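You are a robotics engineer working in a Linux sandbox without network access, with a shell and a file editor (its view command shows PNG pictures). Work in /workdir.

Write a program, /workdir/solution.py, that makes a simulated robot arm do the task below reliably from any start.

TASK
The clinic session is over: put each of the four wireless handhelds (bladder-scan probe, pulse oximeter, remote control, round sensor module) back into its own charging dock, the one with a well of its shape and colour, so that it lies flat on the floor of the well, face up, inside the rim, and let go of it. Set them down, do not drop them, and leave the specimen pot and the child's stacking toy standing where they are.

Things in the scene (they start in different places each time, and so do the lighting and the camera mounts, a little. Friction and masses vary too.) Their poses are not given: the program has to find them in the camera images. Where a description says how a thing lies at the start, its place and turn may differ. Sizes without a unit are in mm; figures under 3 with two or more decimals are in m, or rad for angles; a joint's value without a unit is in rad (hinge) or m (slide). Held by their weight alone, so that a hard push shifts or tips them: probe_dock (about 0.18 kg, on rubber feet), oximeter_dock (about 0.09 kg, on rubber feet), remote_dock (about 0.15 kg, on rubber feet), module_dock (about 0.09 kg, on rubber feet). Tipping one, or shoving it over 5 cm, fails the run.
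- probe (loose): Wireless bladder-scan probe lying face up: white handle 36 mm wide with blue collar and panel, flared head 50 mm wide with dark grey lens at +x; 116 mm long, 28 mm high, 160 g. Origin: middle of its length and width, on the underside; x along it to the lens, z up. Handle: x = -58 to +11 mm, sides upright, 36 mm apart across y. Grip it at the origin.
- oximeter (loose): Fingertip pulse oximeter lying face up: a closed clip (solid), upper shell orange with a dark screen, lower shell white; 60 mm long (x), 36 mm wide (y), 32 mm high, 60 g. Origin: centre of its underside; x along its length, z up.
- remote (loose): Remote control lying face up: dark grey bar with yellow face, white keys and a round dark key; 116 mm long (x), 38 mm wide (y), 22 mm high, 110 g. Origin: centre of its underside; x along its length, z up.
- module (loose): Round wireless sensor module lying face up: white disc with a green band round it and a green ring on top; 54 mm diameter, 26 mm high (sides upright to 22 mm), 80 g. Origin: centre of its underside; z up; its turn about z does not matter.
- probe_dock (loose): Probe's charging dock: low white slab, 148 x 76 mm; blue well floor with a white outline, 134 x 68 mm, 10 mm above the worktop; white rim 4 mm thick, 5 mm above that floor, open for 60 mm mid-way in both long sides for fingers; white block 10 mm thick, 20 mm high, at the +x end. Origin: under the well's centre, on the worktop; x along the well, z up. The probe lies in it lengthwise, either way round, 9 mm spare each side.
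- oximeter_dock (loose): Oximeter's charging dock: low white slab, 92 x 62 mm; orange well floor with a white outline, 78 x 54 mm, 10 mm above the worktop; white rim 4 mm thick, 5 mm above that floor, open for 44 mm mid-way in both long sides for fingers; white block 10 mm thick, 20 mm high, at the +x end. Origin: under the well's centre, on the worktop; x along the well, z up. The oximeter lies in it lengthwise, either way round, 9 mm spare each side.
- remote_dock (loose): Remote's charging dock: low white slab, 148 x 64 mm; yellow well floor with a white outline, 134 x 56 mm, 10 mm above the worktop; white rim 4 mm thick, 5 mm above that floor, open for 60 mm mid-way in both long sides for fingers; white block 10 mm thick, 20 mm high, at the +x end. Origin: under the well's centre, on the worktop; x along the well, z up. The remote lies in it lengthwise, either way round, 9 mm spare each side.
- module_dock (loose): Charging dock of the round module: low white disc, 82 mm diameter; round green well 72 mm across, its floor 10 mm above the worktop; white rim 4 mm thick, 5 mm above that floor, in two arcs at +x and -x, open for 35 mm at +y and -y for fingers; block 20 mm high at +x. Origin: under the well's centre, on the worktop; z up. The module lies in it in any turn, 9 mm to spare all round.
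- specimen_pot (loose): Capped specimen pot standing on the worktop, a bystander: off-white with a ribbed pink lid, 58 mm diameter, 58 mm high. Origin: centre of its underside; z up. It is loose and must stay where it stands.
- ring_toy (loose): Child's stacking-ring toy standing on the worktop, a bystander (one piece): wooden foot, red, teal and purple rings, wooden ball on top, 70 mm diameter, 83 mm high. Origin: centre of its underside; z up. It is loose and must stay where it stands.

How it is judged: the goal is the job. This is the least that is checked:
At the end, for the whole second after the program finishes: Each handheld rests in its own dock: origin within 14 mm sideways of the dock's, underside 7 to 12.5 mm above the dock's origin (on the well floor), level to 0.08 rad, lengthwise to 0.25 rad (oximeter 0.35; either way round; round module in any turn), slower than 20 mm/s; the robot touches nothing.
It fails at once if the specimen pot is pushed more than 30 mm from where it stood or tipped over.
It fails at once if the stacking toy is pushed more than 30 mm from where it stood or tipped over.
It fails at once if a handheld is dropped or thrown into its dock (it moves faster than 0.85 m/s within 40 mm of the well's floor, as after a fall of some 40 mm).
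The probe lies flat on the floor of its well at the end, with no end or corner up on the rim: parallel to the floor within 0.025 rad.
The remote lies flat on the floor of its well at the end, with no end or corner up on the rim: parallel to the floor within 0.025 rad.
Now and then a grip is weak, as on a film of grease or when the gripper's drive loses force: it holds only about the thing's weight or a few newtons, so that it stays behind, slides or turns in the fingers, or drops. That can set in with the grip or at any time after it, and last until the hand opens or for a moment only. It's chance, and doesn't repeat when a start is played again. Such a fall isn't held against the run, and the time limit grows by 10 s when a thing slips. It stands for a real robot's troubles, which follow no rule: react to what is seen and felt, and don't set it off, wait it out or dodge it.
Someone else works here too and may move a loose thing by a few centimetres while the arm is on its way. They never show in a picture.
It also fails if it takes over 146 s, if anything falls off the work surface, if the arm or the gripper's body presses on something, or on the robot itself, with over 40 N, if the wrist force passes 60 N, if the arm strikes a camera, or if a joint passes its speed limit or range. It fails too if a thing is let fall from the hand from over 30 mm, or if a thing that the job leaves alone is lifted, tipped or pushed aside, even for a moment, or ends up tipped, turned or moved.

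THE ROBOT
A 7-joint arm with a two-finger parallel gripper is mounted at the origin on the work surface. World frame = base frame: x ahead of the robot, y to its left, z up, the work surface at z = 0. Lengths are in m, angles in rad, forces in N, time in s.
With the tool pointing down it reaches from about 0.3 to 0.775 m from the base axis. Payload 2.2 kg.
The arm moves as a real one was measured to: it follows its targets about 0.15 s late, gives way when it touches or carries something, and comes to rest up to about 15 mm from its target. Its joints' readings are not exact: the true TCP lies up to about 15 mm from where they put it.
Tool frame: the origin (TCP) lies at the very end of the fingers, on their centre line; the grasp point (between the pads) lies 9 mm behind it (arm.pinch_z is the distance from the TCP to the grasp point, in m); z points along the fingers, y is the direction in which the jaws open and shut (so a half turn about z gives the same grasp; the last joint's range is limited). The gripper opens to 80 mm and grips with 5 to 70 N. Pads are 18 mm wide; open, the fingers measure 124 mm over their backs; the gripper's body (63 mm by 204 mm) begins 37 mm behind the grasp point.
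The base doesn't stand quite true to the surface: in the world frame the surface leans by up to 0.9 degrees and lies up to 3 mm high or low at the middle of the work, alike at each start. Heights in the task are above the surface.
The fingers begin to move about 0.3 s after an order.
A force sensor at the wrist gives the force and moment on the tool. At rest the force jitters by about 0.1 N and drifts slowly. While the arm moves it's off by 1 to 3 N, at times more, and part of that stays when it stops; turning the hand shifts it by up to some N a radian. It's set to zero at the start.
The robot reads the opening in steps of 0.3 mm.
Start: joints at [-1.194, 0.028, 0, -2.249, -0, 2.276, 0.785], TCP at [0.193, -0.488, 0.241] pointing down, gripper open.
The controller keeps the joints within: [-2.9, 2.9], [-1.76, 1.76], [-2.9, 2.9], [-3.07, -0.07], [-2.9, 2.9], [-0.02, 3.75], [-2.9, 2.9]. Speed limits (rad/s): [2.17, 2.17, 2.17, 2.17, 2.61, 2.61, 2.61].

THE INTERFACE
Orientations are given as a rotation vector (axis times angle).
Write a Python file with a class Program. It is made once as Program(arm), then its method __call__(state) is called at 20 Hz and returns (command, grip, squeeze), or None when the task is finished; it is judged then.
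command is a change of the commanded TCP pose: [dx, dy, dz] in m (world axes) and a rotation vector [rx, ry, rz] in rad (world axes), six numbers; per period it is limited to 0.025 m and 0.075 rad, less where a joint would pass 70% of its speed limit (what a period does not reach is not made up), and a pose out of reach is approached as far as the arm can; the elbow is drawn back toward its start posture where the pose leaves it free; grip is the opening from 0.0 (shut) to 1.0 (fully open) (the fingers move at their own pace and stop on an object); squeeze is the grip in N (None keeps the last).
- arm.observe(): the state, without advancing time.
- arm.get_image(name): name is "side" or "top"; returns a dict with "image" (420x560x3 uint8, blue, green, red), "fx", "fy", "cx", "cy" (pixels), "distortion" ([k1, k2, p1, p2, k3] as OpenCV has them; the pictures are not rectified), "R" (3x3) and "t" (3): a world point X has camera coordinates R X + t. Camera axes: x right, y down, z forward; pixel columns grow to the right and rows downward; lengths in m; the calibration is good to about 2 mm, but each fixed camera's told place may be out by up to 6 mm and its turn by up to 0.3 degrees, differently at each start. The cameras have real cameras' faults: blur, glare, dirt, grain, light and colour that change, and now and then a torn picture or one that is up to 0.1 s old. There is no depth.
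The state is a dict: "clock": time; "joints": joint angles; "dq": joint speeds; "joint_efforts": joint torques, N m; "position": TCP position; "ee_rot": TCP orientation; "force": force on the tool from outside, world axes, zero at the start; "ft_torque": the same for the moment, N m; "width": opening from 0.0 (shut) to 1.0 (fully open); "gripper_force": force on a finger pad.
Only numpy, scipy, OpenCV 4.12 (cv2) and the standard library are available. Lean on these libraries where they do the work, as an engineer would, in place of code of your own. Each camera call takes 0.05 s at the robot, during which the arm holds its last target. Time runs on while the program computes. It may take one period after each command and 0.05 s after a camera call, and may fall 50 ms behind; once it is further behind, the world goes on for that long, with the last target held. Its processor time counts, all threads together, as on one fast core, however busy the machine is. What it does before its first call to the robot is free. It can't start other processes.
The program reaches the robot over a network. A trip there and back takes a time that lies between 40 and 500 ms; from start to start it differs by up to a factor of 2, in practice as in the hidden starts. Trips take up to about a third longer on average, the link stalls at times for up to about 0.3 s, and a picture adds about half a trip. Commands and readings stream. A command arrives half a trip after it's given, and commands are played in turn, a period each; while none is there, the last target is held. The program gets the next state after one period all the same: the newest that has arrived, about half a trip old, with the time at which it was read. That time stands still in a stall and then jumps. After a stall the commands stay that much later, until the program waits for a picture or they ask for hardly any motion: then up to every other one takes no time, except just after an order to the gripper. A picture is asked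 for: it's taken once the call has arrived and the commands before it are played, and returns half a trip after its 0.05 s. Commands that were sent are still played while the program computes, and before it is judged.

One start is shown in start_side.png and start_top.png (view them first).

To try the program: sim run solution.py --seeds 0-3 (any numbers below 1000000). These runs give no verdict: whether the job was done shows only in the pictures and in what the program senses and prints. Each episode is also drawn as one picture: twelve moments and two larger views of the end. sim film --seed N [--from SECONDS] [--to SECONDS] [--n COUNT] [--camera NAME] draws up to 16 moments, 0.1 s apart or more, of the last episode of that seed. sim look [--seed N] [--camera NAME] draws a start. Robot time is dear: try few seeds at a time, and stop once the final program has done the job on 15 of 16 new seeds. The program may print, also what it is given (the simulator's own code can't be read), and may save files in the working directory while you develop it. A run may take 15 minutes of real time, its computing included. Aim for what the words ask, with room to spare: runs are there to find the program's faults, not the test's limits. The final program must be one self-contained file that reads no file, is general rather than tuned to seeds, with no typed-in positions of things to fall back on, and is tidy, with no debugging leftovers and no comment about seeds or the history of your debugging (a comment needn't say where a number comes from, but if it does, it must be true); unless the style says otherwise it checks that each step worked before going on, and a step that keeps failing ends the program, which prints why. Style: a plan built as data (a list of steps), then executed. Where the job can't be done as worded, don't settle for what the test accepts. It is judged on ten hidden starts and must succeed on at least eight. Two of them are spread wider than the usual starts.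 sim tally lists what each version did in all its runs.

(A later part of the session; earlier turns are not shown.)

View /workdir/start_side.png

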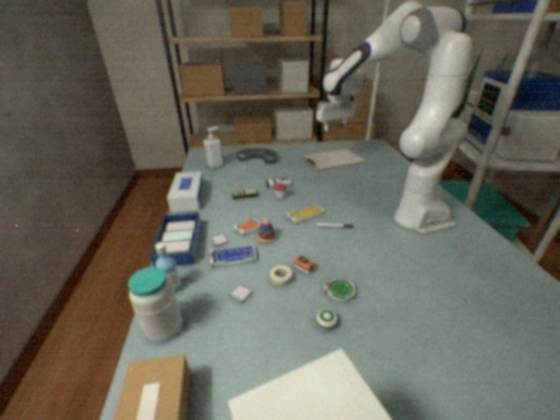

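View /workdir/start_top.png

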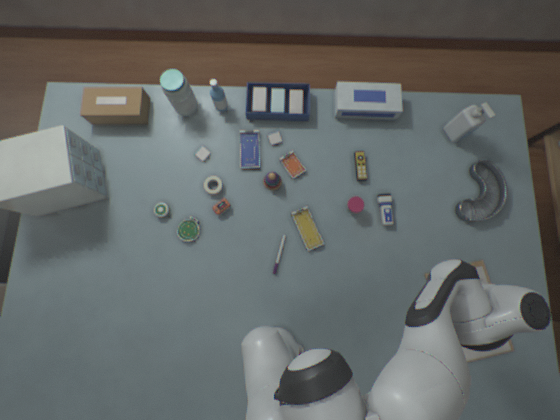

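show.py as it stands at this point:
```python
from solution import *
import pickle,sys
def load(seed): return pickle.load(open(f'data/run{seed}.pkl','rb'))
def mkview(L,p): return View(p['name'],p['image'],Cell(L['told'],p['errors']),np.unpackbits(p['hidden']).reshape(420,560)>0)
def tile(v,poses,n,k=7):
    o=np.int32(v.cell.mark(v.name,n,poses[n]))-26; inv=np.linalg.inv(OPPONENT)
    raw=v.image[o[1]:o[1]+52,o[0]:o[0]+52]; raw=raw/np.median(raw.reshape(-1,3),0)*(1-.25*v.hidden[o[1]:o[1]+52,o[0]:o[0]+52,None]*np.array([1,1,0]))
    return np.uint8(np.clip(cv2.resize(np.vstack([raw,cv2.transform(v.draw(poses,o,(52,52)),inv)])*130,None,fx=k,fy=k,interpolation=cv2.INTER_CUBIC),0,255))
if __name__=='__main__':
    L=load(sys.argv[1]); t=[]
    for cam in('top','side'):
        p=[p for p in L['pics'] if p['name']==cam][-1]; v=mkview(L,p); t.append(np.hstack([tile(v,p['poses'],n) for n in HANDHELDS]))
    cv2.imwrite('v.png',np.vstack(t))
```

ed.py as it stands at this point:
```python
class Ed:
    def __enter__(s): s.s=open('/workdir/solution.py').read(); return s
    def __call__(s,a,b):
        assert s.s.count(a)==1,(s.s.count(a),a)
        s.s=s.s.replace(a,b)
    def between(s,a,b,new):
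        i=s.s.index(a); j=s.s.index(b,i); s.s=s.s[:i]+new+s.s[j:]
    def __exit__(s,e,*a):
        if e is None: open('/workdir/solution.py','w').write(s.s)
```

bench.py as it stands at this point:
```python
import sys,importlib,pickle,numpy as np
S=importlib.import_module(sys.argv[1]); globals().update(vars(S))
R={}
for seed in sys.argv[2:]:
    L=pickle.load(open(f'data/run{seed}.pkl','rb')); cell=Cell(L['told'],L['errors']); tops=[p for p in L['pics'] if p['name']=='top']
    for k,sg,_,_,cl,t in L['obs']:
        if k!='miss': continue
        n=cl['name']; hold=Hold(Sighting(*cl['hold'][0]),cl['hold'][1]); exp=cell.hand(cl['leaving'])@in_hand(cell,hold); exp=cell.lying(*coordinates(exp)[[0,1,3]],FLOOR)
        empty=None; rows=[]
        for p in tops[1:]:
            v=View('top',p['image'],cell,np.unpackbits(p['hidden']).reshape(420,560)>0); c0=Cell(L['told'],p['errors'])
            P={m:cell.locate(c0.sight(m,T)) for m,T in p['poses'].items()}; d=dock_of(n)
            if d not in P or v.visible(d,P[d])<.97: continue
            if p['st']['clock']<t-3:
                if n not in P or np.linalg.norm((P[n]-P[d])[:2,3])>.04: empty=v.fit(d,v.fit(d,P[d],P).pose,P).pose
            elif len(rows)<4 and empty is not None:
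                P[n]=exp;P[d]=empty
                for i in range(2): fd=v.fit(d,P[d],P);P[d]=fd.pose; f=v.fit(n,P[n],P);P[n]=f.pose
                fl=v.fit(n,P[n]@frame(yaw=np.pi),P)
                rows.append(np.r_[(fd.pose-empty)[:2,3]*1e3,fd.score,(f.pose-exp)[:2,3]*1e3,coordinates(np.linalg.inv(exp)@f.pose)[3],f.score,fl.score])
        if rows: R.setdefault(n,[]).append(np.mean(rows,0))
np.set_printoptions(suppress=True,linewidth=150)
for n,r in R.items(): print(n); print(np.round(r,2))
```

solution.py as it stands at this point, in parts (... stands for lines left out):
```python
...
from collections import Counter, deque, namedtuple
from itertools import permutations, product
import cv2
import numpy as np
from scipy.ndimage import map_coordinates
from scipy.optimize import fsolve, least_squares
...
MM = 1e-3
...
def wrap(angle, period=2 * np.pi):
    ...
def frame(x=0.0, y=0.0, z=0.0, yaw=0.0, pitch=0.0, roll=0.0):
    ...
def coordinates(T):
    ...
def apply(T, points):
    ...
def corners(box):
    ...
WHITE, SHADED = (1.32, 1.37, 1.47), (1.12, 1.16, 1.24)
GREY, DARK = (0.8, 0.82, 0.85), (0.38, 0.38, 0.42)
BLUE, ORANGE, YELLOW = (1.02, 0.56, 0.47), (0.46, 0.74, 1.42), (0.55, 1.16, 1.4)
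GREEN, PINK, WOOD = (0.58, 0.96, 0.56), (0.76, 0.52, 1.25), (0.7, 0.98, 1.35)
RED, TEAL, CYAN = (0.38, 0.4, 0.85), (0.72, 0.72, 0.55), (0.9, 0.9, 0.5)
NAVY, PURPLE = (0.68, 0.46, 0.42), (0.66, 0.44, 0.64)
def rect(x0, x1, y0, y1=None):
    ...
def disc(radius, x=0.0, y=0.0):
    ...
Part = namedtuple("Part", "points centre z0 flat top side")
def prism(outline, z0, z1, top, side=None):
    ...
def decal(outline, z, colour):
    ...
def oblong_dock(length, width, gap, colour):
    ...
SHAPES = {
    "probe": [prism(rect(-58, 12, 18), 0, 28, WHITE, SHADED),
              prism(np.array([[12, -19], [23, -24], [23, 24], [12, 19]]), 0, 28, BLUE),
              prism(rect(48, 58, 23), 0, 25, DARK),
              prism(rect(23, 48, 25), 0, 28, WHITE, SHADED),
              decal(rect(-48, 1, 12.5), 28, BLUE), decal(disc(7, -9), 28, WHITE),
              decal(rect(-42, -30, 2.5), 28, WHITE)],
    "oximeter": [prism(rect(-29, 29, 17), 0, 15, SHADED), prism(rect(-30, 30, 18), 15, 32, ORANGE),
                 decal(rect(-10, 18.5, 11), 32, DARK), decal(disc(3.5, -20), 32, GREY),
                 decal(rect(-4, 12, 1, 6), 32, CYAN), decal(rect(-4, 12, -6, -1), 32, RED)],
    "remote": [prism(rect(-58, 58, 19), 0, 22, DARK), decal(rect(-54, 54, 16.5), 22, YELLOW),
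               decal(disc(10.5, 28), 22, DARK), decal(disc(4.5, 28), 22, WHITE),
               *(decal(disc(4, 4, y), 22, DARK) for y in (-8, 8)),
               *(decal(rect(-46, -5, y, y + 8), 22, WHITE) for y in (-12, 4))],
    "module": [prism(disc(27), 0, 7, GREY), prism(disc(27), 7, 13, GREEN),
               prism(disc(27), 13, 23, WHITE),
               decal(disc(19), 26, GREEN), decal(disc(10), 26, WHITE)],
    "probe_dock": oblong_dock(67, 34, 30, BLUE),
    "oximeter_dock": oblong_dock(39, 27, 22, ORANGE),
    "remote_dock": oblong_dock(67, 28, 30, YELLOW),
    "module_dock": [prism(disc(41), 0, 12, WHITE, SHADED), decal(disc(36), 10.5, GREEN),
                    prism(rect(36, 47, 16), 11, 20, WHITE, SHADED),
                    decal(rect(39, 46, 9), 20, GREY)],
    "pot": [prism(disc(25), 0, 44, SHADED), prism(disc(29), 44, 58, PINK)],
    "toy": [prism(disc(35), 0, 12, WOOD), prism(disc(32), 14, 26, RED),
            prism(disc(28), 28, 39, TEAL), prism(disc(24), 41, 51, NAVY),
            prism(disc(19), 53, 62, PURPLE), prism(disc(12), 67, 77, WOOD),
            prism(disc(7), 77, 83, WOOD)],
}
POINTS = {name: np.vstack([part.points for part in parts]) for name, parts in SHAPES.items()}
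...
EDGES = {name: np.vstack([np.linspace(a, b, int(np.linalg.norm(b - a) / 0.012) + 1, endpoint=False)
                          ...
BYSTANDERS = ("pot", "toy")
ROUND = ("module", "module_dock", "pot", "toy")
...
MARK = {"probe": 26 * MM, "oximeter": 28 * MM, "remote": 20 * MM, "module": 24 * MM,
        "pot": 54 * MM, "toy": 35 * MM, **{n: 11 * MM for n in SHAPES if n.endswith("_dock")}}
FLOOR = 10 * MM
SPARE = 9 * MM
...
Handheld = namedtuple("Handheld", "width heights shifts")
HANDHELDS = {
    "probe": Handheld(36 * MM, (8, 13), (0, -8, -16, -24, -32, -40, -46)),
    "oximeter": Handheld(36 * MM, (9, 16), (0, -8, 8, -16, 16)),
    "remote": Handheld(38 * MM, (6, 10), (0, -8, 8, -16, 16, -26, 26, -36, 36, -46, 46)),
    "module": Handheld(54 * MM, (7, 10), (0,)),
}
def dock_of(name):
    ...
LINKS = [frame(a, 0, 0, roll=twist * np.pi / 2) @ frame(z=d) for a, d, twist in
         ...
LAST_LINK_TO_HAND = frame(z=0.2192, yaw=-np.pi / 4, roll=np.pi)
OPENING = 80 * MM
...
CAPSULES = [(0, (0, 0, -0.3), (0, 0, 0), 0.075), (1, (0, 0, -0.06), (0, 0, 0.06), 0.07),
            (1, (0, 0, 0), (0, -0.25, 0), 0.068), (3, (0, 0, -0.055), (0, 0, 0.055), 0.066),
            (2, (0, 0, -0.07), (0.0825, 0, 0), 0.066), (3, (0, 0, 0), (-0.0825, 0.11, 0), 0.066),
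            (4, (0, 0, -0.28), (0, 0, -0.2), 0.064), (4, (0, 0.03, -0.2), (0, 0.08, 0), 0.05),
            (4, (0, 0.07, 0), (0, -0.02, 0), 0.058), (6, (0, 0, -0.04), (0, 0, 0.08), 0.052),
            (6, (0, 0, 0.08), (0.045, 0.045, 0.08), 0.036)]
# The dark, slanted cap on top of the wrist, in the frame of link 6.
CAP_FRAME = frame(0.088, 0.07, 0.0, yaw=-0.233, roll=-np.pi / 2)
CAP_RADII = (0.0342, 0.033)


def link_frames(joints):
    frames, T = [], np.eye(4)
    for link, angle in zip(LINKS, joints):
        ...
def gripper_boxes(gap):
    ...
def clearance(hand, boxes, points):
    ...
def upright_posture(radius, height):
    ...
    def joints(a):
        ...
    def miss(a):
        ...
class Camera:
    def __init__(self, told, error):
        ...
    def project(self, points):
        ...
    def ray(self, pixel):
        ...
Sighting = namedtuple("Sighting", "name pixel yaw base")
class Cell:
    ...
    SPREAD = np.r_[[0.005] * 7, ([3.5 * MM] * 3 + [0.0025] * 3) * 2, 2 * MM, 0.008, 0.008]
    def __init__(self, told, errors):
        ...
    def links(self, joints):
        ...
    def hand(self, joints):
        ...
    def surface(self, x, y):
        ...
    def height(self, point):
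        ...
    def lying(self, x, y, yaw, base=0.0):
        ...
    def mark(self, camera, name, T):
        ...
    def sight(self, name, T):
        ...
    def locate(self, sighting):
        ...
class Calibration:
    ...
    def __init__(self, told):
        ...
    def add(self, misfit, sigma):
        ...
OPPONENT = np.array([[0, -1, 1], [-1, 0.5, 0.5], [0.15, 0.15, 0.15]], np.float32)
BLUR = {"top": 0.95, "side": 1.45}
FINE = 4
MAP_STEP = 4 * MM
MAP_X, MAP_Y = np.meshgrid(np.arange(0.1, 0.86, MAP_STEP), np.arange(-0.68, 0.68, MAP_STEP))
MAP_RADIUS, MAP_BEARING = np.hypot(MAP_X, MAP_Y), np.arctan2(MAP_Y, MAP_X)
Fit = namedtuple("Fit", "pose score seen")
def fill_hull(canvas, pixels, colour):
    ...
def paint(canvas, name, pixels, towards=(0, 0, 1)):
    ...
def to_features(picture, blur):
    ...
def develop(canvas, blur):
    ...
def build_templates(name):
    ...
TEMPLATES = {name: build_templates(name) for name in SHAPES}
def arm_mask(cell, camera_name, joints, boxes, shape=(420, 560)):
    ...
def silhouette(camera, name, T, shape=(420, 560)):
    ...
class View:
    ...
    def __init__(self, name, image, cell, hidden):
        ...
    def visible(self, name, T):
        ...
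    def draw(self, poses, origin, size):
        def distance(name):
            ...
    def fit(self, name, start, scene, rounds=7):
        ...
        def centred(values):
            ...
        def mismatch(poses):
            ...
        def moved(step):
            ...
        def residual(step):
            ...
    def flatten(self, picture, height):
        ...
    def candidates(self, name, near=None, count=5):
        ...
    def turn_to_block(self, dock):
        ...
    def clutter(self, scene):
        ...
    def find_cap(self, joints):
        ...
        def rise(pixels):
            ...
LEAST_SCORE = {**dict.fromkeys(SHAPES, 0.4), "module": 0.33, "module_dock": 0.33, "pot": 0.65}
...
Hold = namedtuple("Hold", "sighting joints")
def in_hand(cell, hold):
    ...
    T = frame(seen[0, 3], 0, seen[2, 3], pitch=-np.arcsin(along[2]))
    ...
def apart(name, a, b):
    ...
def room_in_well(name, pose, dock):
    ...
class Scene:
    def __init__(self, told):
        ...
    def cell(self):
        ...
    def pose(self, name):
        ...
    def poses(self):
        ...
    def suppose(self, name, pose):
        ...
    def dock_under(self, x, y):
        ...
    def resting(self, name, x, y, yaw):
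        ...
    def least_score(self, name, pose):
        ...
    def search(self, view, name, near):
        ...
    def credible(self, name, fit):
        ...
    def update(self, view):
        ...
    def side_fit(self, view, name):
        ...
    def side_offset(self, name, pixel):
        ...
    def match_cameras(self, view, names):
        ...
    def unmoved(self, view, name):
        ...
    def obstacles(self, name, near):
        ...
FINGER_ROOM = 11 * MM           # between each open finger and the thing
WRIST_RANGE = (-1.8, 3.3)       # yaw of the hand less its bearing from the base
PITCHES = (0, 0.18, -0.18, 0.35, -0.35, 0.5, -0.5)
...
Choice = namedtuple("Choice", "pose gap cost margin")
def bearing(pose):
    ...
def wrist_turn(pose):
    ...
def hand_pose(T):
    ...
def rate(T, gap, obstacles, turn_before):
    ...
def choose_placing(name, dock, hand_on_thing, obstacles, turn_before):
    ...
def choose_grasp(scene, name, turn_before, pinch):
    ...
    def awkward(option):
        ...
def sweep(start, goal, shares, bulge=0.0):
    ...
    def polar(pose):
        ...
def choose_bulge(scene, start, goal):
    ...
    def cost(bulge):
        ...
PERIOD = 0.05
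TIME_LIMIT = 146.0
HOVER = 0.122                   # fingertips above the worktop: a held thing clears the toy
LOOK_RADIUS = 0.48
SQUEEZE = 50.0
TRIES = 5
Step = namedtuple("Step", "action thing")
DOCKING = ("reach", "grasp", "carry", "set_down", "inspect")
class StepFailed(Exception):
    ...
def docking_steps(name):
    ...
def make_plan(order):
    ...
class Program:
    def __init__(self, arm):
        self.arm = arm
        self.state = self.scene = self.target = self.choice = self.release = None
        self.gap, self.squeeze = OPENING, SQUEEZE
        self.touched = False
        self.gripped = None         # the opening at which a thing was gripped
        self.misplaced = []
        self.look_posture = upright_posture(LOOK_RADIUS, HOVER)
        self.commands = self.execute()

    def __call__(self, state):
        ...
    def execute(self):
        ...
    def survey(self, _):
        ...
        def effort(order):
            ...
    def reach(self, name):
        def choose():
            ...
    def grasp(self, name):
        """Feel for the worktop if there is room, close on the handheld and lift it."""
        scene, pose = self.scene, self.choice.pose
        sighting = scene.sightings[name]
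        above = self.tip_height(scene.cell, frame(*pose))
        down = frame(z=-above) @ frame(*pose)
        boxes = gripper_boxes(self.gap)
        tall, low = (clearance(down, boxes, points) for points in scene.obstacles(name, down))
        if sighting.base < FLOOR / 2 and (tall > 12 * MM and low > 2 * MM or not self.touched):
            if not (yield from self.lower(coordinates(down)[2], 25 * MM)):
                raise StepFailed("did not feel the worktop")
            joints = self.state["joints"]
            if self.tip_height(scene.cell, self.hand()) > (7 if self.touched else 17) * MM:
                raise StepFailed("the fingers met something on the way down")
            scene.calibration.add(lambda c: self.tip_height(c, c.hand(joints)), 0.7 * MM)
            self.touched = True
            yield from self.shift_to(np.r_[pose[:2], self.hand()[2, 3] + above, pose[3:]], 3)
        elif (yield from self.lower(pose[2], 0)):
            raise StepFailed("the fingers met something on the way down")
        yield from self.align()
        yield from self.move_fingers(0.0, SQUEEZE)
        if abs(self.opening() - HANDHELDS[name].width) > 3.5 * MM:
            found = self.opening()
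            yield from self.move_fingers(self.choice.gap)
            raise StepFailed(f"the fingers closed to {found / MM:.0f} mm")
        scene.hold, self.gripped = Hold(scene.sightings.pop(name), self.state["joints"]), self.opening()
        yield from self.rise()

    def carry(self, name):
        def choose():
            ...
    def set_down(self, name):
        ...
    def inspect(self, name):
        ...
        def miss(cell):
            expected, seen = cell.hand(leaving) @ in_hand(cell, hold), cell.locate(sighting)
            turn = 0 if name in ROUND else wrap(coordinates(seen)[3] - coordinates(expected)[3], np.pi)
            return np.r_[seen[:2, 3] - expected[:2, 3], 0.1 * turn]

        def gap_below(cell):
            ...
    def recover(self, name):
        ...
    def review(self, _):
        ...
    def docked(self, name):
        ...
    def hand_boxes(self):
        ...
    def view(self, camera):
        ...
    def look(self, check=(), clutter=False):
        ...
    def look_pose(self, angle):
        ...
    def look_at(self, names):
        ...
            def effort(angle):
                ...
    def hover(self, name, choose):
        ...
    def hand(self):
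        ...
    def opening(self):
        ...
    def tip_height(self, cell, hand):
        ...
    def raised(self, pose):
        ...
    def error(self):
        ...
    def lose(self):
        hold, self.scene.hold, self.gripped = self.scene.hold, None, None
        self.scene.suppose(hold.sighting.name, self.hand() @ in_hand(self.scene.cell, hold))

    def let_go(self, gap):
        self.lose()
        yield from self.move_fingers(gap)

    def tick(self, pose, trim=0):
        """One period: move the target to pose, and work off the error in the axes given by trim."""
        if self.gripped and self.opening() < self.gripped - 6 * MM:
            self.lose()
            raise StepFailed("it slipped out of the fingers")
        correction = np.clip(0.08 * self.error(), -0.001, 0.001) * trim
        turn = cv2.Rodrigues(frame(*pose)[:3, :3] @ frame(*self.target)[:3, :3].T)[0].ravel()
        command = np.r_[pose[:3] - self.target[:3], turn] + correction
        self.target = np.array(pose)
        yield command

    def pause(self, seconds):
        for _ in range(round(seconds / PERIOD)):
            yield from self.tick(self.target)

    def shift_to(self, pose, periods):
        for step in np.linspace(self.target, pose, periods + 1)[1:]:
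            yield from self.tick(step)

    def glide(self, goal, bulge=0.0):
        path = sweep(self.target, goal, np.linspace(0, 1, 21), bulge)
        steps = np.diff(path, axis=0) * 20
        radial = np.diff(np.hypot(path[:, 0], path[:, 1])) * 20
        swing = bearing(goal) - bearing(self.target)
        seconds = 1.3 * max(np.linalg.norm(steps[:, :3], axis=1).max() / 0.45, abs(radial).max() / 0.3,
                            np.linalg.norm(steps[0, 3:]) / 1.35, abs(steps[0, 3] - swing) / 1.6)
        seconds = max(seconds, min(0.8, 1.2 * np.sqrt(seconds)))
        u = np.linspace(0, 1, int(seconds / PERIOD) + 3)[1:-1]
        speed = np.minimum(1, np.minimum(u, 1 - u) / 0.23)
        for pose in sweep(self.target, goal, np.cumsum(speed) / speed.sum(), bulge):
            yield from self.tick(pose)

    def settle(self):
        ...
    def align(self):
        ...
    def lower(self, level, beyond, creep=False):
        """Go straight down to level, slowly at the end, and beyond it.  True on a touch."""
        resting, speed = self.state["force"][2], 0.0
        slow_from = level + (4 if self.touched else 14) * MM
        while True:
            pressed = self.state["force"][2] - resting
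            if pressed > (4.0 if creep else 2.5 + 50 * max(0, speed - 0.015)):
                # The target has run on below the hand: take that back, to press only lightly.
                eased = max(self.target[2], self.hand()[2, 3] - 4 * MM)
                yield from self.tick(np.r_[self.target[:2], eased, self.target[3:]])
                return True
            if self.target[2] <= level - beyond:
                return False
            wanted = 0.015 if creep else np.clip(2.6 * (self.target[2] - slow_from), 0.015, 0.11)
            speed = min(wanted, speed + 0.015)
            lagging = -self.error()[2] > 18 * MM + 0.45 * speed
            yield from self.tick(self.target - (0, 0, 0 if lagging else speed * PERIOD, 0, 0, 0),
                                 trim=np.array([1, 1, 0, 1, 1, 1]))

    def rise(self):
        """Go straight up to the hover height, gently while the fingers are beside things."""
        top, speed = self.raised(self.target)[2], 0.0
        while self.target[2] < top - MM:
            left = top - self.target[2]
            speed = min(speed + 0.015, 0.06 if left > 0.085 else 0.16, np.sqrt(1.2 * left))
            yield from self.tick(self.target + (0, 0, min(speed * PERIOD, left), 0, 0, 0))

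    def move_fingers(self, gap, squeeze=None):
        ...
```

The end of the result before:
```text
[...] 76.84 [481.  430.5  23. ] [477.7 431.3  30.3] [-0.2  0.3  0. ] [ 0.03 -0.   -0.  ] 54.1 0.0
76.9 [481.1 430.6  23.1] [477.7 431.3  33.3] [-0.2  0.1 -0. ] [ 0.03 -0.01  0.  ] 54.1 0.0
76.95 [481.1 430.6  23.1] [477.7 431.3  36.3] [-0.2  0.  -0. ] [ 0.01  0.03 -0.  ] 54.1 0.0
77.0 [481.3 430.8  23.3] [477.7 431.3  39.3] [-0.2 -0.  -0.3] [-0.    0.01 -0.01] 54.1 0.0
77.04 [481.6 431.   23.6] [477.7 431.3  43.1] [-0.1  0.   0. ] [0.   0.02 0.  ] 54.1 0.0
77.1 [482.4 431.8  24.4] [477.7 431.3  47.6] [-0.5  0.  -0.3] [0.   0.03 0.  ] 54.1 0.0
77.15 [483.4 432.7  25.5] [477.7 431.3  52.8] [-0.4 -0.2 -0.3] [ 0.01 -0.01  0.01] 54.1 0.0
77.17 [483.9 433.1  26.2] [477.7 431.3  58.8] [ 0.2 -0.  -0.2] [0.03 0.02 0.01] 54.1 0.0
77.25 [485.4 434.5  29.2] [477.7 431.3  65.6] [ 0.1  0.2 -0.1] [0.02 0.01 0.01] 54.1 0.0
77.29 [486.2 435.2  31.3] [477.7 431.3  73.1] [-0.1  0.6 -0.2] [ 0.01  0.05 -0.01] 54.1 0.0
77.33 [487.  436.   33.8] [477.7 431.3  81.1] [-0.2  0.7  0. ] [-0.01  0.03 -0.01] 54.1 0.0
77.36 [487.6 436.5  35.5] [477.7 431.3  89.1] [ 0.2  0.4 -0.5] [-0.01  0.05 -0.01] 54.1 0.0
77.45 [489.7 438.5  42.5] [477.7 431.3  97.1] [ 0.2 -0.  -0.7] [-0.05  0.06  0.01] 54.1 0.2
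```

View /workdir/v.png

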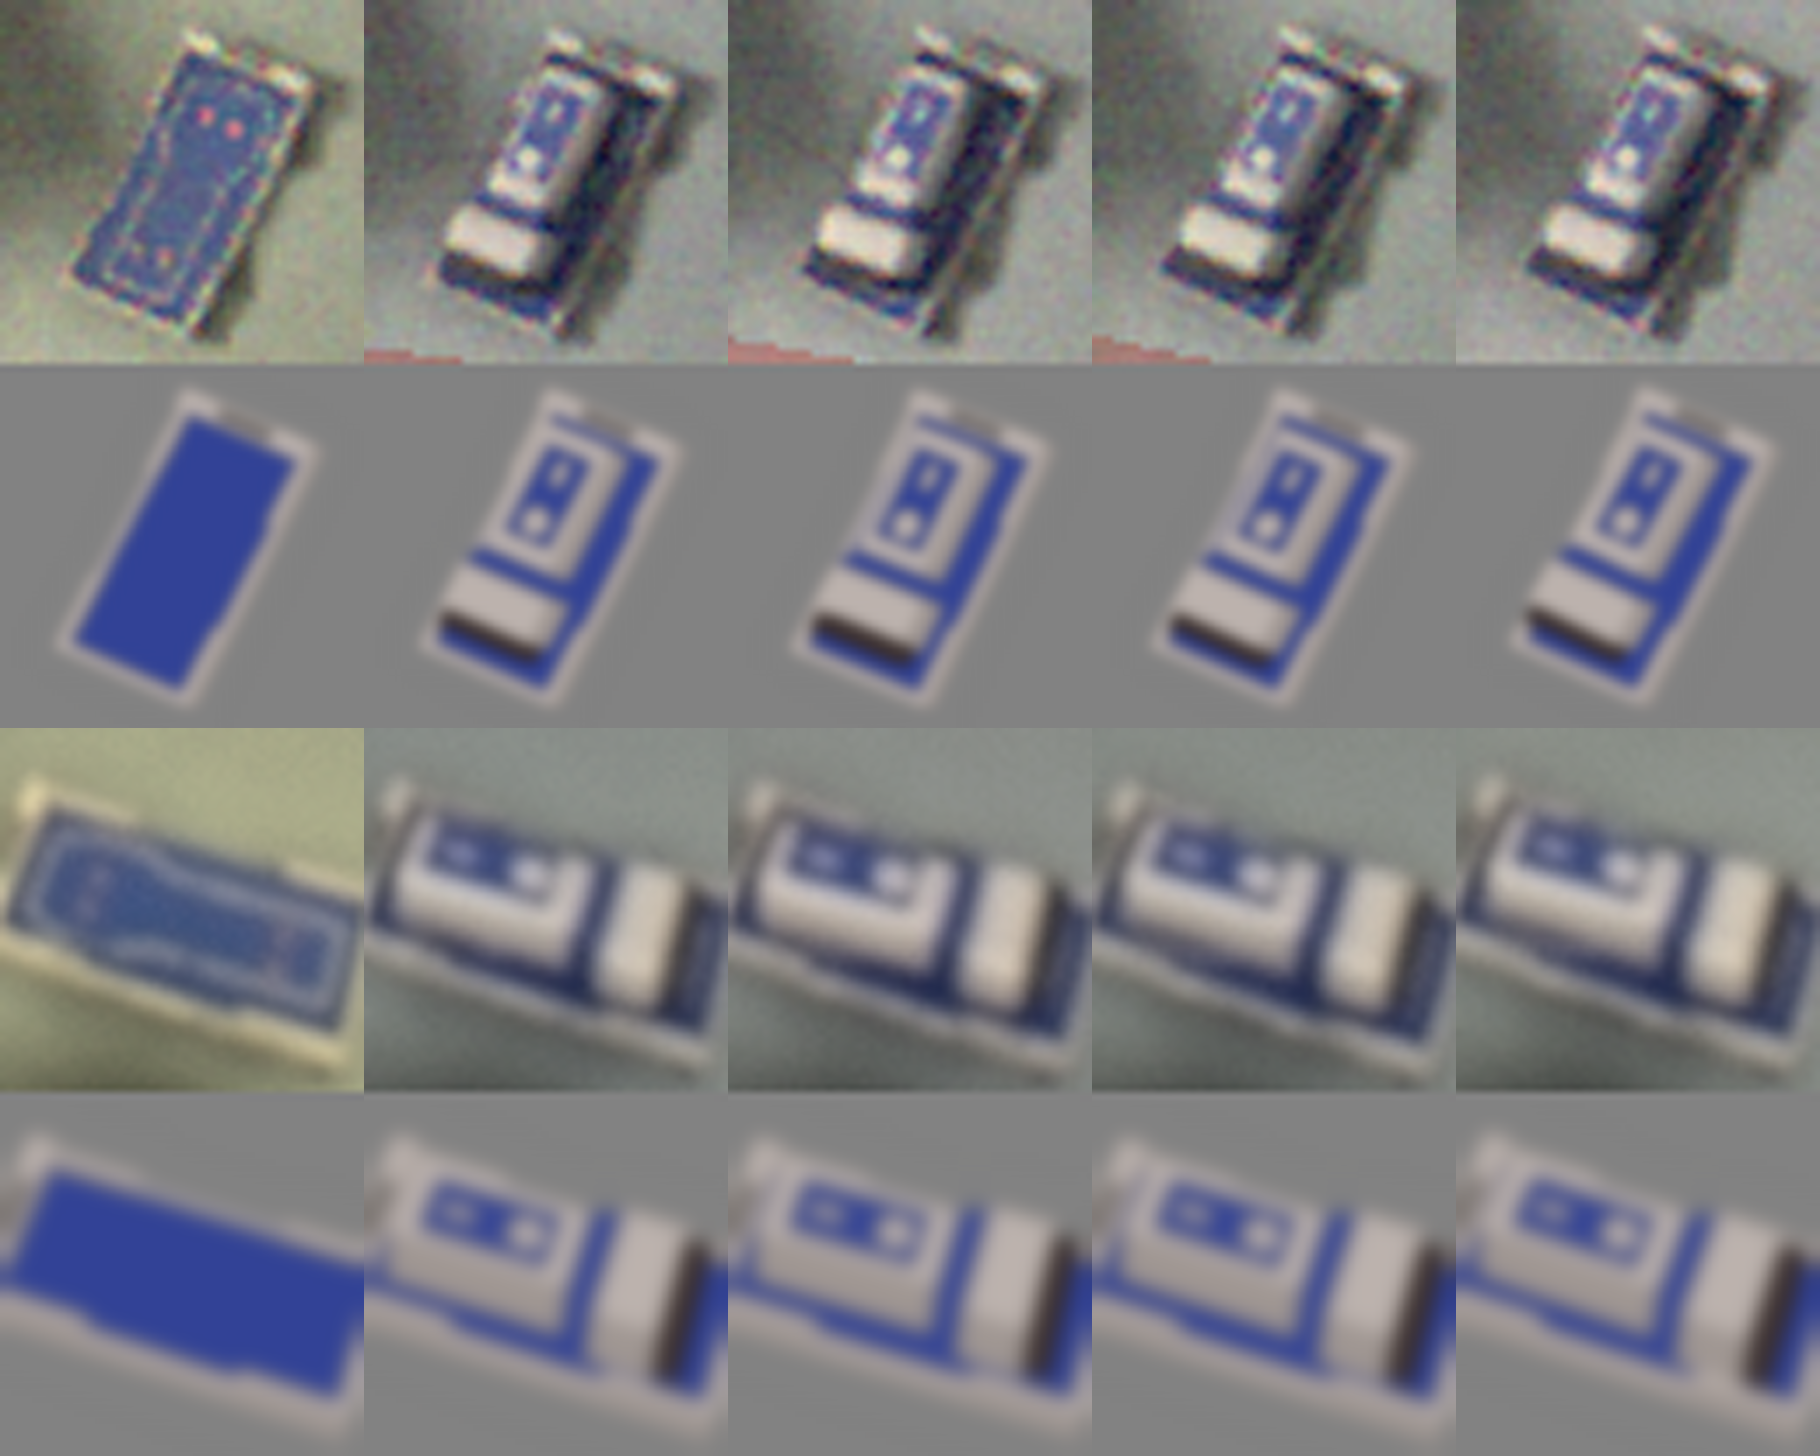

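```bash
cd /workdir; cat > dyn.py <<'E'
from show import *
from scipy.spatial.transform import Rotation as Rot
np.set_printoptions(suppress=True,linewidth=160,precision=4)
def jac(q):
    F=link_frames(q); p=(F[-1]@LAST_LINK_TO_HAND)[:3,3]
    return np.array([np.r_[np.cross(T[:3,2],p-T[:3,3]),T[:3,2]] for T in F]).T
for seed in sys.argv[1:]:
    L=load(seed); S=L['states'][:-1]; p=S[0]['position'].copy(); R=Rot.from_rotvec(S[0]['ee_rot']); E=[];V=[];vert=[]
    for k,s in enumerate(S):
        e=np.r_[p-s['position'],(R*Rot.from_rotvec(s['ee_rot']).inv()).as_rotvec()]
        E.append(np.linalg.pinv(jac(s['joints']))@e); V.append(s['dq']); vert.append(np.linalg.norm(e[:2])<.025 and abs(s['force'][2])<2.5)
        p=p+s['cmd'][:3]; R=Rot.from_rotvec(s['cmd'][3:])*R
    E,V,vert=map(np.array,(E,V,vert)); A=np.gradient(V,axis=0)/.05
    print(seed)
    for j in range(7):
        m=(abs(V[:,j])>.015)&(vert if j in(1,3,5) else True)
        X=np.c_[V[m,j],np.sign(V[m,j]),A[m,j],np.ones(m.sum())]; r=least_squares(lambda c:X@c-E[m,j],np.zeros(4),loss='soft_l1',f_scale=.002)
        print('  ',j+1,r.x,np.median(abs(r.fun)).round(4),m.sum())
E
python3 dyn.py 1 2 4 9
```

```text
1
   1 [ 0.233  -0.0035  0.0258  0.0007] 0.0151 906
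   2 [ 0.2643  0.0219  0.0378 -0.008 ] 0.0063 674
   3 [ 0.369  -0.0058  0.0127 -0.006 ] 0.0166 895
   4 [ 0.1729  0.0222  0.0146 -0.0064] 0.0075 433
   5 [ 0.5714 -0.0058  0.0072  0.0071] 0.0105 554
   6 [ 0.2111  0.0338  0.0344 -0.0057] 0.0085 546
   7 [ 0.3581  0.0115  0.0453 -0.0014] 0.0117 608
2
   1 [ 0.2361  0.0028  0.0273 -0.0038] 0.012 826
   2 [ 0.2645  0.0275  0.0375 -0.0125] 0.0076 896
   3 [0.2923 0.002  0.019  0.0041] 0.0094 862
   4 [ 0.1526  0.0241  0.0123 -0.0062] 0.0084 604
   5 [ 0.2816  0.0147  0.0241 -0.0059] 0.0132 486
   6 [ 0.2514  0.0306  0.0298 -0.005 ] 0.007 728
   7 [0.3538 0.0144 0.0404 0.0065] 0.0161 541
4
   1 [ 0.2708 -0.0056  0.0133  0.0065] 0.014 782
   2 [ 0.2737  0.0243  0.0381 -0.0106] 0.0095 663
   3 [ 0.3041 -0.0028  0.0087 -0.0011] 0.015 777
   4 [ 0.1703  0.0214  0.0155 -0.0067] 0.0075 459
   5 [ 0.2732  0.0108  0.0097 -0.0056] 0.0176 412
   6 [ 0.2427  0.0322  0.0313 -0.0068] 0.008 577
   7 [0.3543 0.0092 0.0395 0.008 ] 0.0151 478
9
   1 [ 0.3202 -0.025   0.0235  0.0319] 0.037 779
   2 [ 0.3295  0.0234  0.0471 -0.0094] 0.0102 324
   3 [ 0.3501 -0.0083  0.0105 -0.0045] 0.0245 808
   4 [ 0.1932  0.0267  0.0188 -0.0086] 0.0106 196
   5 [ 0.4302  0.0132  0.0081 -0.0016] 0.0239 612
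   6 [ 0.2636  0.0378  0.0283 -0.0138] 0.0044 268
   7 [0.4231 0.0151 0.0221 0.0617] 0.0468 553
```

```bash
cd /workdir; cat > pl.py <<'E'
from show import *
from scipy.spatial.transform import Rotation as Rot
def plot(seed,t0,t1):
    S=load(seed)['states'][:-1]; p=S[0]['position'].copy(); D=[]
    for s in S:
        m=s['position']; rr=lambda a:np.hypot(*a[:2])
        D.append([s['clock'],(rr(m)-rr(p))*1e3,(m[2]-p[2])*1e3/4,s['cmd'][2]*20e3/10,(rr(p)-rr(s['target']))*1e3,(bearing(m)-bearing(p))*rr(p)*1e3,rr(p)]); p=p+s['cmd'][:3]
    D=np.array(D); D=D[(D[:,0]>t0)&(D[:,0]<t1)]; im=np.full((300,1800,3),255,np.uint8)
    for v in range(-20,21,5): cv2.line(im,(0,150-v*7),(1800,150-v*7),(200,200,200) if v else (0,0,0))
    for t in range(int(t0),int(t1)): x=int((t-t0)/(t1-t0)*1800); cv2.line(im,(x,0),(x,300),(225,225,225)); cv2.putText(im,'%d'%t,(x,12),0,.4,0); cv2.putText(im,'%.2f'%np.interp(t,D[:,0],D[:,6]),(x,295),0,.4,0)
    for k,c in((1,(0,0,255)),(2,(255,0,0)),(3,(0,160,0)),(4,(200,0,200)),(5,(0,170,220))):
        cv2.polylines(im,[np.int32(np.c_[(D[:,0]-t0)/(t1-t0)*1800,150-7*D[:,k]])],False,c,2 if k==1 else 1,cv2.LINE_AA)
    return im
a=sys.argv[1:]; cv2.imwrite('v.png',np.vstack([plot(a[i],float(a[i+1]),float(a[i+2])) for i in range(0,len(a),3)]))
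E
python3 pl.py 2 4 24 2 82 102 4 7 25 1 27 47 9 74 95
```

View /workdir/v.png

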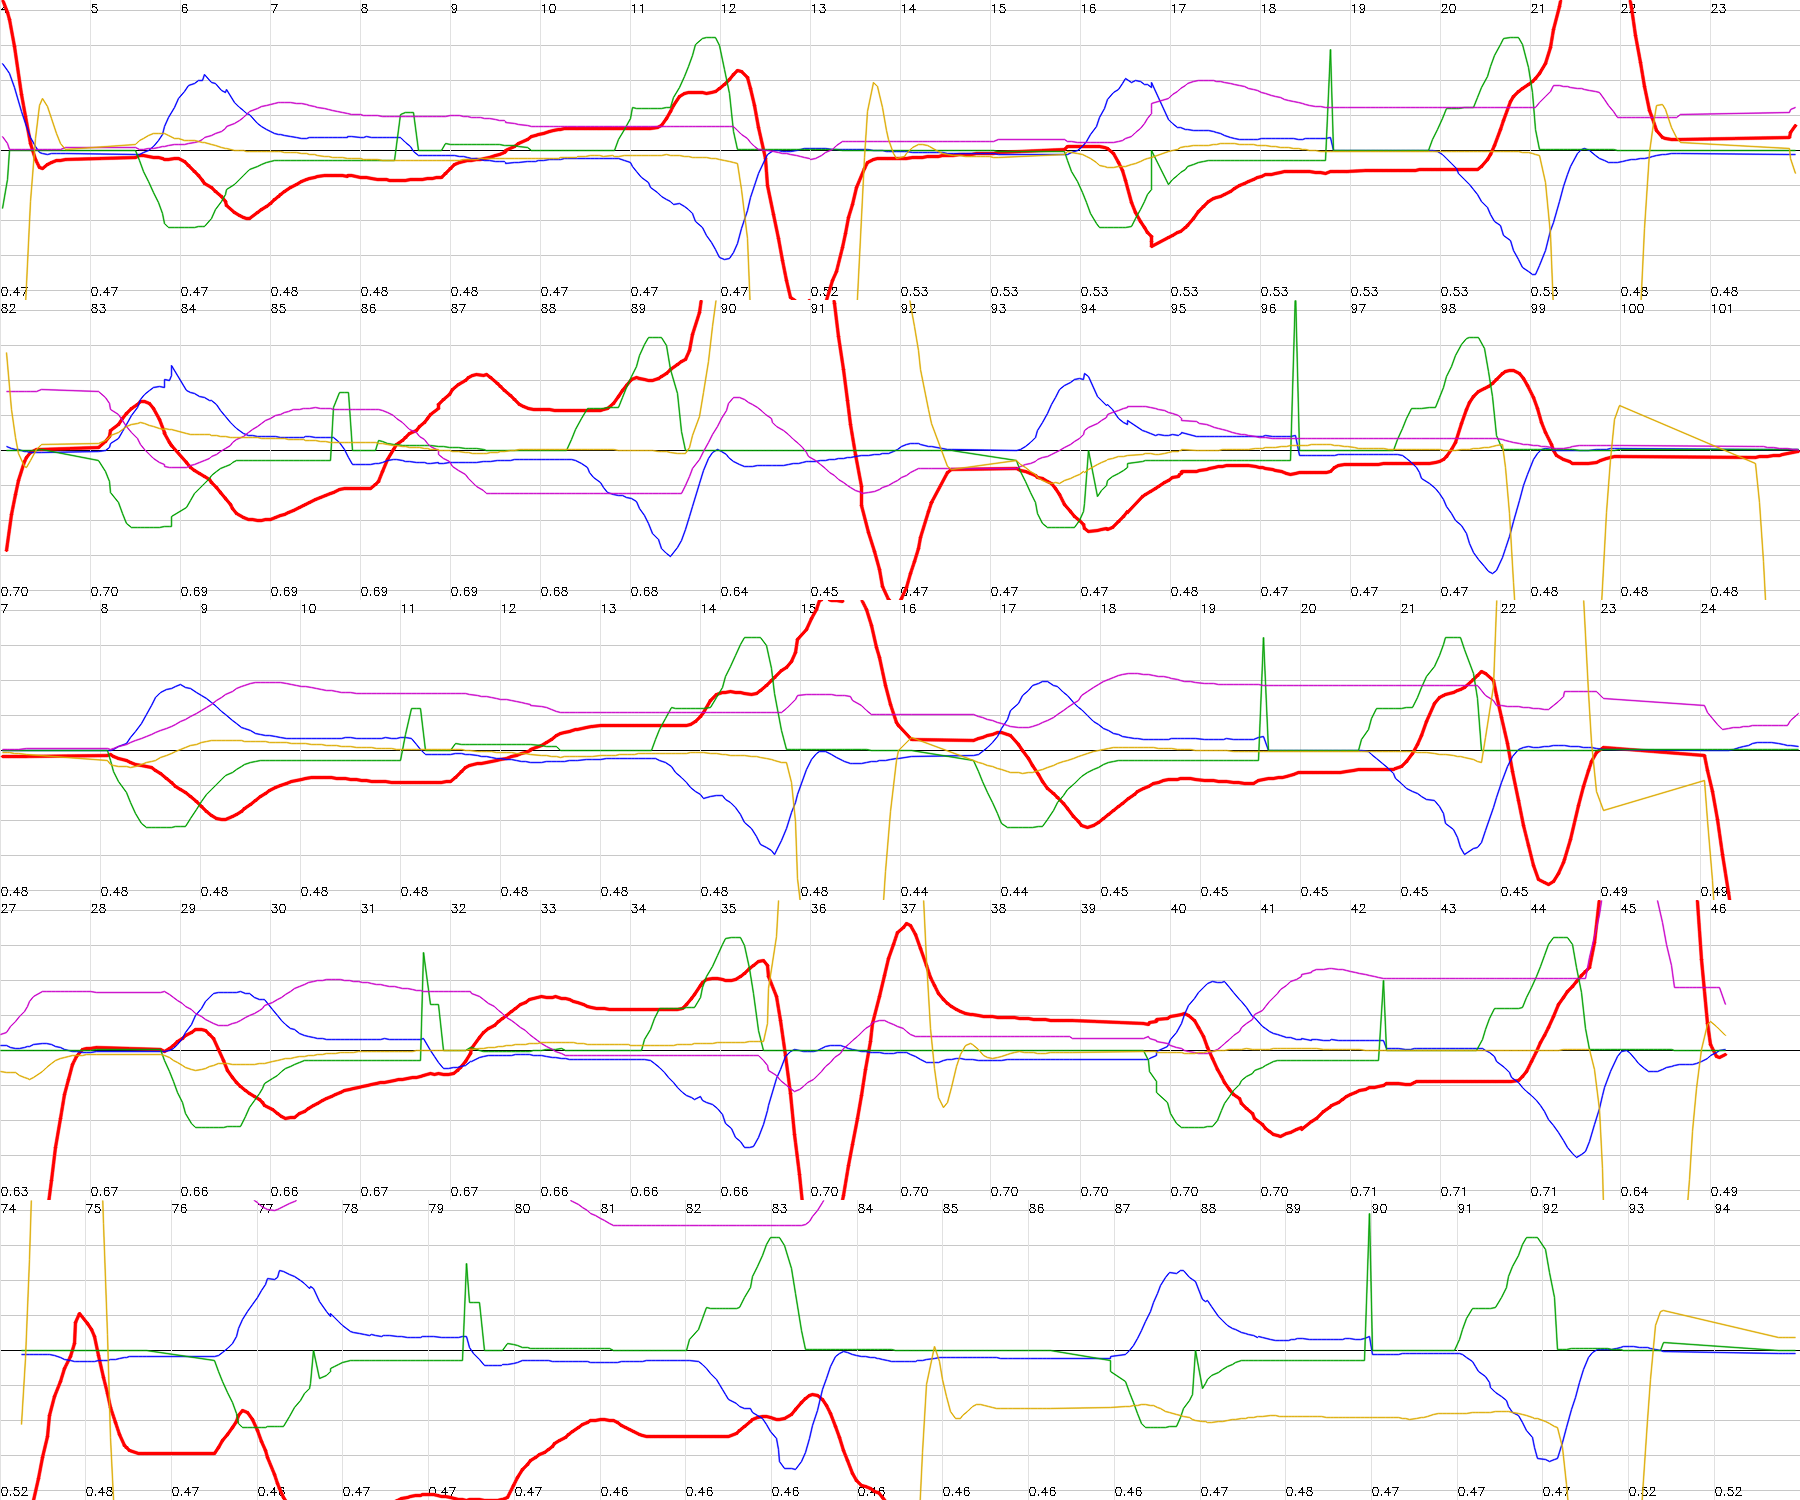

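```bash
cd /workdir; cat > pool.py <<'E'
from show import *
np.set_printoptions(suppress=True,linewidth=170,precision=2)
def rows(seed):
    L=load(seed); cell=Cell(L['told'],np.zeros(22)); o=[]
    for k,sg,b,J,cl,t in L['obs']:
        C=np.zeros((len(b),3))
        if k=='cap':
            F=cell.links(cl['joints'])[5]; f=lambda d:cell.cameras['top'].project(apply(F,CAP_FRAME[:3,3]+d))
            C=np.array([(f(e*MM)-f(0))/sg for e in np.eye(3)]).T; b=(f(0)-cl['cap'])/sg
        o.append((k,sg,b,J,C,t))
    return o
seeds=sys.argv[1:]; R=[rows(s) for s in seeds]; n=len(R)
A=[];B=[];K=[]
for i,o in enumerate(R):
    for k,sg,b,J,C,t in o:
        a=np.zeros((len(b),6+19*n)); a[:,:3]=C; a[:,3:6]=J[:,19:]; a[:,6+19*i:25+19*i]=J[:,:19]; A.append(a);B.append(b);K+=[k+str(j) for j in range(len(b))]
A=np.vstack(A);B=np.concatenate(B);K=np.array(K); P=np.diag([.01]*3+[1]*(3+19*n)); x=np.zeros(A.shape[1])
for it in range(20):
    w=1/(1+((B+A@x)/2.5)**2); H=(A.T*w)@A+P; x=np.linalg.solve(H,-(A.T*w)@B)
sd=np.sqrt(np.diag(np.linalg.inv(H)))
print('cap mm',x[:3],sd[:3],'lean',x[3:6]*Cell.SPREAD[19:]*1e3,sd[3:6]*Cell.SPREAD[19:]*1e3)
X=x[6:].reshape(n,19); print('mean',X.mean(0)); print('std ',X.std(0))
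r=B+A@x
for k in sorted(set(K)): print(k,(K==k).sum(),r[K==k].mean().round(2),r[K==k].std().round(2))
E
python3 pool.py 1 2 4 9
```

```text
cap mm [-0.74  0.93  1.63] [0.75 0.97 0.47] lean [-1.22 -0.88  1.82] [0.65 1.55 0.66]
mean [ 0.36  1.66  0.9  -0.3   0.21  0.42 -0.28 -0.54 -0.29  0.31 -0.14 -0.52  0.71 -0.4   0.85  0.45 -0.92 -0.68 -0.39]
std  [0.22 0.36 0.33 0.55 0.42 0.73 0.51 0.4  1.   0.35 0.59 0.74 0.31 0.3  0.66 0.37 0.43 0.36 0.29]
cap0 66 -0.03 0.36
cap1 66 -0.0 0.34
gap_below0 16 0.36 0.61
miss0 18 0.15 0.7
miss1 18 0.05 1.0
miss2 18 0.92 2.43
side0 77 0.04 0.75
side1 77 -0.03 0.9
touch0 15 -0.03 0.72
```

```bash
cd /workdir; python3 - <<'E'
from ed import Ed
with Ed() as r:
    r('frame(0.088, 0.07, 0.0, yaw','frame(0.0873, 0.071, 0.0016, yaw')
    r('''turn = 0 if name in ROUND else wrap(coordinates(seen)[3] - coordinates(expected)[3], np.pi)
            return np.r_[seen[:2, 3] - expected[:2, 3], 0.1 * turn]''','''turn = 0 if name in ROUND else wrap(coordinates(seen)[3] - coordinates(expected)[3], np.pi)
            return np.r_[seen[:2, 3] - expected[:2, 3], turn * POINTS[name][:, 0].max()]''')
    r.between('    def tick(self','    def pause(','''    def tick(self, pose, trim=0, climb=None):
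        """One period: move the target to pose, and work off the error in the axes given by trim.

        The shoulder lags more than the elbow, so the hand strays outward as it climbs and inward
        as it sinks.  Given the speed of the climb, the command leads the other way."""
        if self.gripped and self.opening() < self.gripped - 6 * MM:
            self.lose()
            raise StepFailed("it slipped out of the fingers")
        turn = cv2.Rodrigues(frame(*pose)[:3, :3] @ frame(*self.target)[:3, :3].T)[0].ravel()
        command = np.r_[pose[:3] - self.target[:3], turn]
        command += np.clip(0.08 * self.error(), -0.001, 0.001) * trim
        if climb is not None:
            lead = -(3.2 * MM * np.sign(climb) + 0.055 * climb) * pose[:2] / np.linalg.norm(pose[:2])
            command[:2] += lead - self.lead
            self.lead = lead
        self.target = np.array(pose)
        yield command

''')
    r('''        self.touched = False
''','''        self.lead = np.zeros(2)
        self.touched = False
''')
    r.between('    def shift_to(','    def glide(','''    def step_up(self, level):
        for step in np.linspace(self.target[2], level, 4)[1:]:
            yield from self.tick(np.r_[self.target[:2], step, self.target[3:]], climb=0.01)

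''')
    r('yield from self.shift_to(np.r_[pose[:2], self.hand()[2, 3] + above, pose[3:]], 3)','yield from self.step_up(self.hand()[2, 3] + above)')
    r('''speed.sum(), bulge):
            yield from self.tick(pose)''','''speed.sum(), bulge):
            yield from self.tick(pose, climb=0)''')
    r('''trim=np.array([1, 1, 0, 1, 1, 1]))''','''trim=np.array([1, 1, 0, 1, 1, 1]), climb=-speed)''')
    r('''min(speed * PERIOD, left), 0, 0, 0))''','''min(speed * PERIOD, left), 0, 0, 0), climb=speed)''')
E
cat > bench.py <<'E'
import sys,importlib,pickle,numpy as np
S=importlib.import_module(sys.argv[1]); globals().update(vars(S))
R={}
for seed in sys.argv[2:]:
    L=pickle.load(open(f'data/run{seed}.pkl','rb')); cal=Calibration(L['told'])
    for k,sg,b,J,cl,t in L['obs']:
        if k=='cap': cal.add(lambda c:c.cameras['top'].project((c.links(cl['joints'])[5]@CAP_FRAME)[:3,3])-cl['cap'],.4)
        elif k in('touch','side'): cal.misfits=np.r_[cal.misfits,b]; cal.slopes=np.vstack([cal.slopes,J])
    cal.add(lambda c:0.,1); cell=cal.cell
    for k,sg,_,_,cl,t in L['obs']:
        if k!='miss': continue
        n=cl['name']; hold=Hold(Sighting(*cl['hold'][0]),cl['hold'][1]); exp=cell.hand(cl['leaving'])@in_hand(cell,hold); exp=cell.lying(*coordinates(exp)[[0,1,3]],FLOOR)
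        out=[]
        for cam in('top','side'):
          empty=None; rows=[]
          for p in [p for p in L['pics'] if p['name']==cam][1:]:
            if len(rows)>=3 or (p['st']['clock']>t+12 and rows): break
            c0=Cell(L['told'],p['errors']); P={m:cell.locate(c0.sight(m,T)) for m,T in p['poses'].items()}; d=dock_of(n)
            if d not in P or n not in P: continue
            v=View(cam,p['image'],cell,np.unpackbits(p['hidden']).reshape(420,560)>0)
            if v.visible(d,P[d])<.97: continue
            if p['st']['clock']<t-3:
                if np.linalg.norm((P[n]-P[d])[:2,3])>.04: top0=P[d]; empty=v.fit(d,v.fit(d,P[d],P).pose,P).pose
            elif empty is not None:
                P[n]=exp.copy(); P[n][:2,3]+=(empty-top0)[:2,3]; e=P[n]; P[d]=empty
                for i in range(2): f=v.fit(n,P[n],P);P[n]=f.pose
                fd=v.fit(d,P[d],P); I=np.linalg.inv(empty)[:3,:3]
                rows.append(np.r_[(I@(fd.pose-empty)[:3,3])[:2]*1e3,fd.score,(I@(f.pose-e)[:3,3])[:2]*1e3,coordinates(np.linalg.inv(e)@f.pose)[3],f.score])
          out+=list(np.mean(rows,0) if rows else [np.nan]*7)
        R.setdefault(n,[]).append([int(seed),exp[1,3]]+out)
np.set_printoptions(suppress=True,linewidth=190)
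for n,r in R.items(): print(n); print(np.round(r,2)); print('   rms',np.sqrt(np.nanmean(np.array(r)**2,0))[2:].round(2))
E
python3 bench.py solution 1 2 4 9
```

```text
probe
[[ 1.    0.13  0.16  0.35  0.72 -1.2   0.47  0.01  0.73 -2.13 -0.06  0.7  -0.34 -2.95  0.03  0.84]
 [ 2.    0.43 -0.41  0.08  0.67 -1.04  3.19 -0.03  0.65 -0.22  0.13  0.8  -1.82 -1.62  0.03  0.84]
 [ 2.    0.43 -0.46  2.02  0.63  0.31  7.82 -0.04  0.58 -0.22  2.21  0.8  -0.06  1.85  0.05  0.81]
 [ 2.    0.43 -0.28  3.27  0.58  1.    7.43 -0.03  0.54 -0.32  3.43  0.81  0.43  1.44  0.06  0.8 ]
 [ 4.   -0.34  0.34 -0.58  0.67  0.24 -1.68  0.03  0.69 -4.87 -8.79  0.23  3.7   1.36  0.06  0.58]
 [ 9.    0.17  0.19  0.14  0.57 -0.33 -0.97 -0.01  0.59 -0.33 -0.01  0.77  1.09 -3.82 -0.01  0.86]]
   rms [0.33 1.59 0.64 0.8  4.66 0.03 0.63 2.18 3.96 0.72 1.76 2.36 0.04 0.79]
remote
[[ 1.   -0.07 -0.22  0.69  0.83 -1.83  1.8   0.03  0.37 -0.81  1.76  0.75 -1.64  3.97 -0.01  0.63]
 [ 2.    0.    1.06  0.26  0.8   0.36  1.1   0.01  0.33  2.06  1.09  0.87  1.34  3.31  0.07  0.54]
 [ 4.   -0.14  0.02  0.12  0.82  0.1   0.66  0.01  0.38  0.1  -0.49  0.82 13.54  7.11  0.13 -0.25]
 [ 9.    0.31  1.79  1.05  0.76  0.69 -0.67 -0.01  0.37  0.53  0.29  0.84  1.3   2.71 -0.03  0.38]]
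   rms [1.04 0.64 0.8  0.99 1.15 0.02 0.37 1.14 1.07 0.82 6.88 4.6  0.08 0.48]
oximeter
[[ 1.   -0.06  0.71 -0.88  0.89  2.66  0.03 -0.05  0.53  3.22 -1.49  0.76  4.17  1.53  0.16  0.59]
 [ 2.   -0.14  0.74 -0.34  0.86 -1.96 -1.17  0.07  0.51  2.92  1.61  0.91  0.16 -1.16  0.15  0.86]
 [ 4.    0.36  0.38  0.09  0.81 -0.92  2.73  0.01  0.53 -0.18  1.25  0.77 -3.32  2.77 -0.05  0.43]
 [ 9.    0.3  -0.7   0.5   0.88  0.09  1.02  0.07  0.68  2.12  1.2   0.87  2.56  2.31  0.04  0.37]]
   rms [0.65 0.54 0.86 1.72 1.57 0.05 0.56 2.42 1.4  0.83 2.96 2.04 0.11 0.59]
module
[[ 1.   -0.47  0.27  0.33  0.57 -0.47  2.05  0.    0.48  1.86 -1.99  0.6   2.5   2.84  0.    0.59]
 [ 2.   -0.3  -0.41  1.36  0.36 -1.16 -1.91  0.    0.39 -8.25 -0.05  0.55 -0.93 -1.51  0.    0.77]
 [ 4.    0.12 -0.05 -1.55  0.35 -2.09  0.96  0.    0.42 -0.68 -3.43  0.59 -1.2   1.78  0.    0.64]
 [ 9.   -0.39 -0.51 -0.12  0.5   1.6   2.23  0.    0.41  0.49 -3.57  0.25  1.18 10.23  0.    0.82]]
   rms [0.36 1.05 0.45 1.46 1.86 0.   0.43 4.25 2.67 0.52 1.58 5.43 0.   0.71]
```

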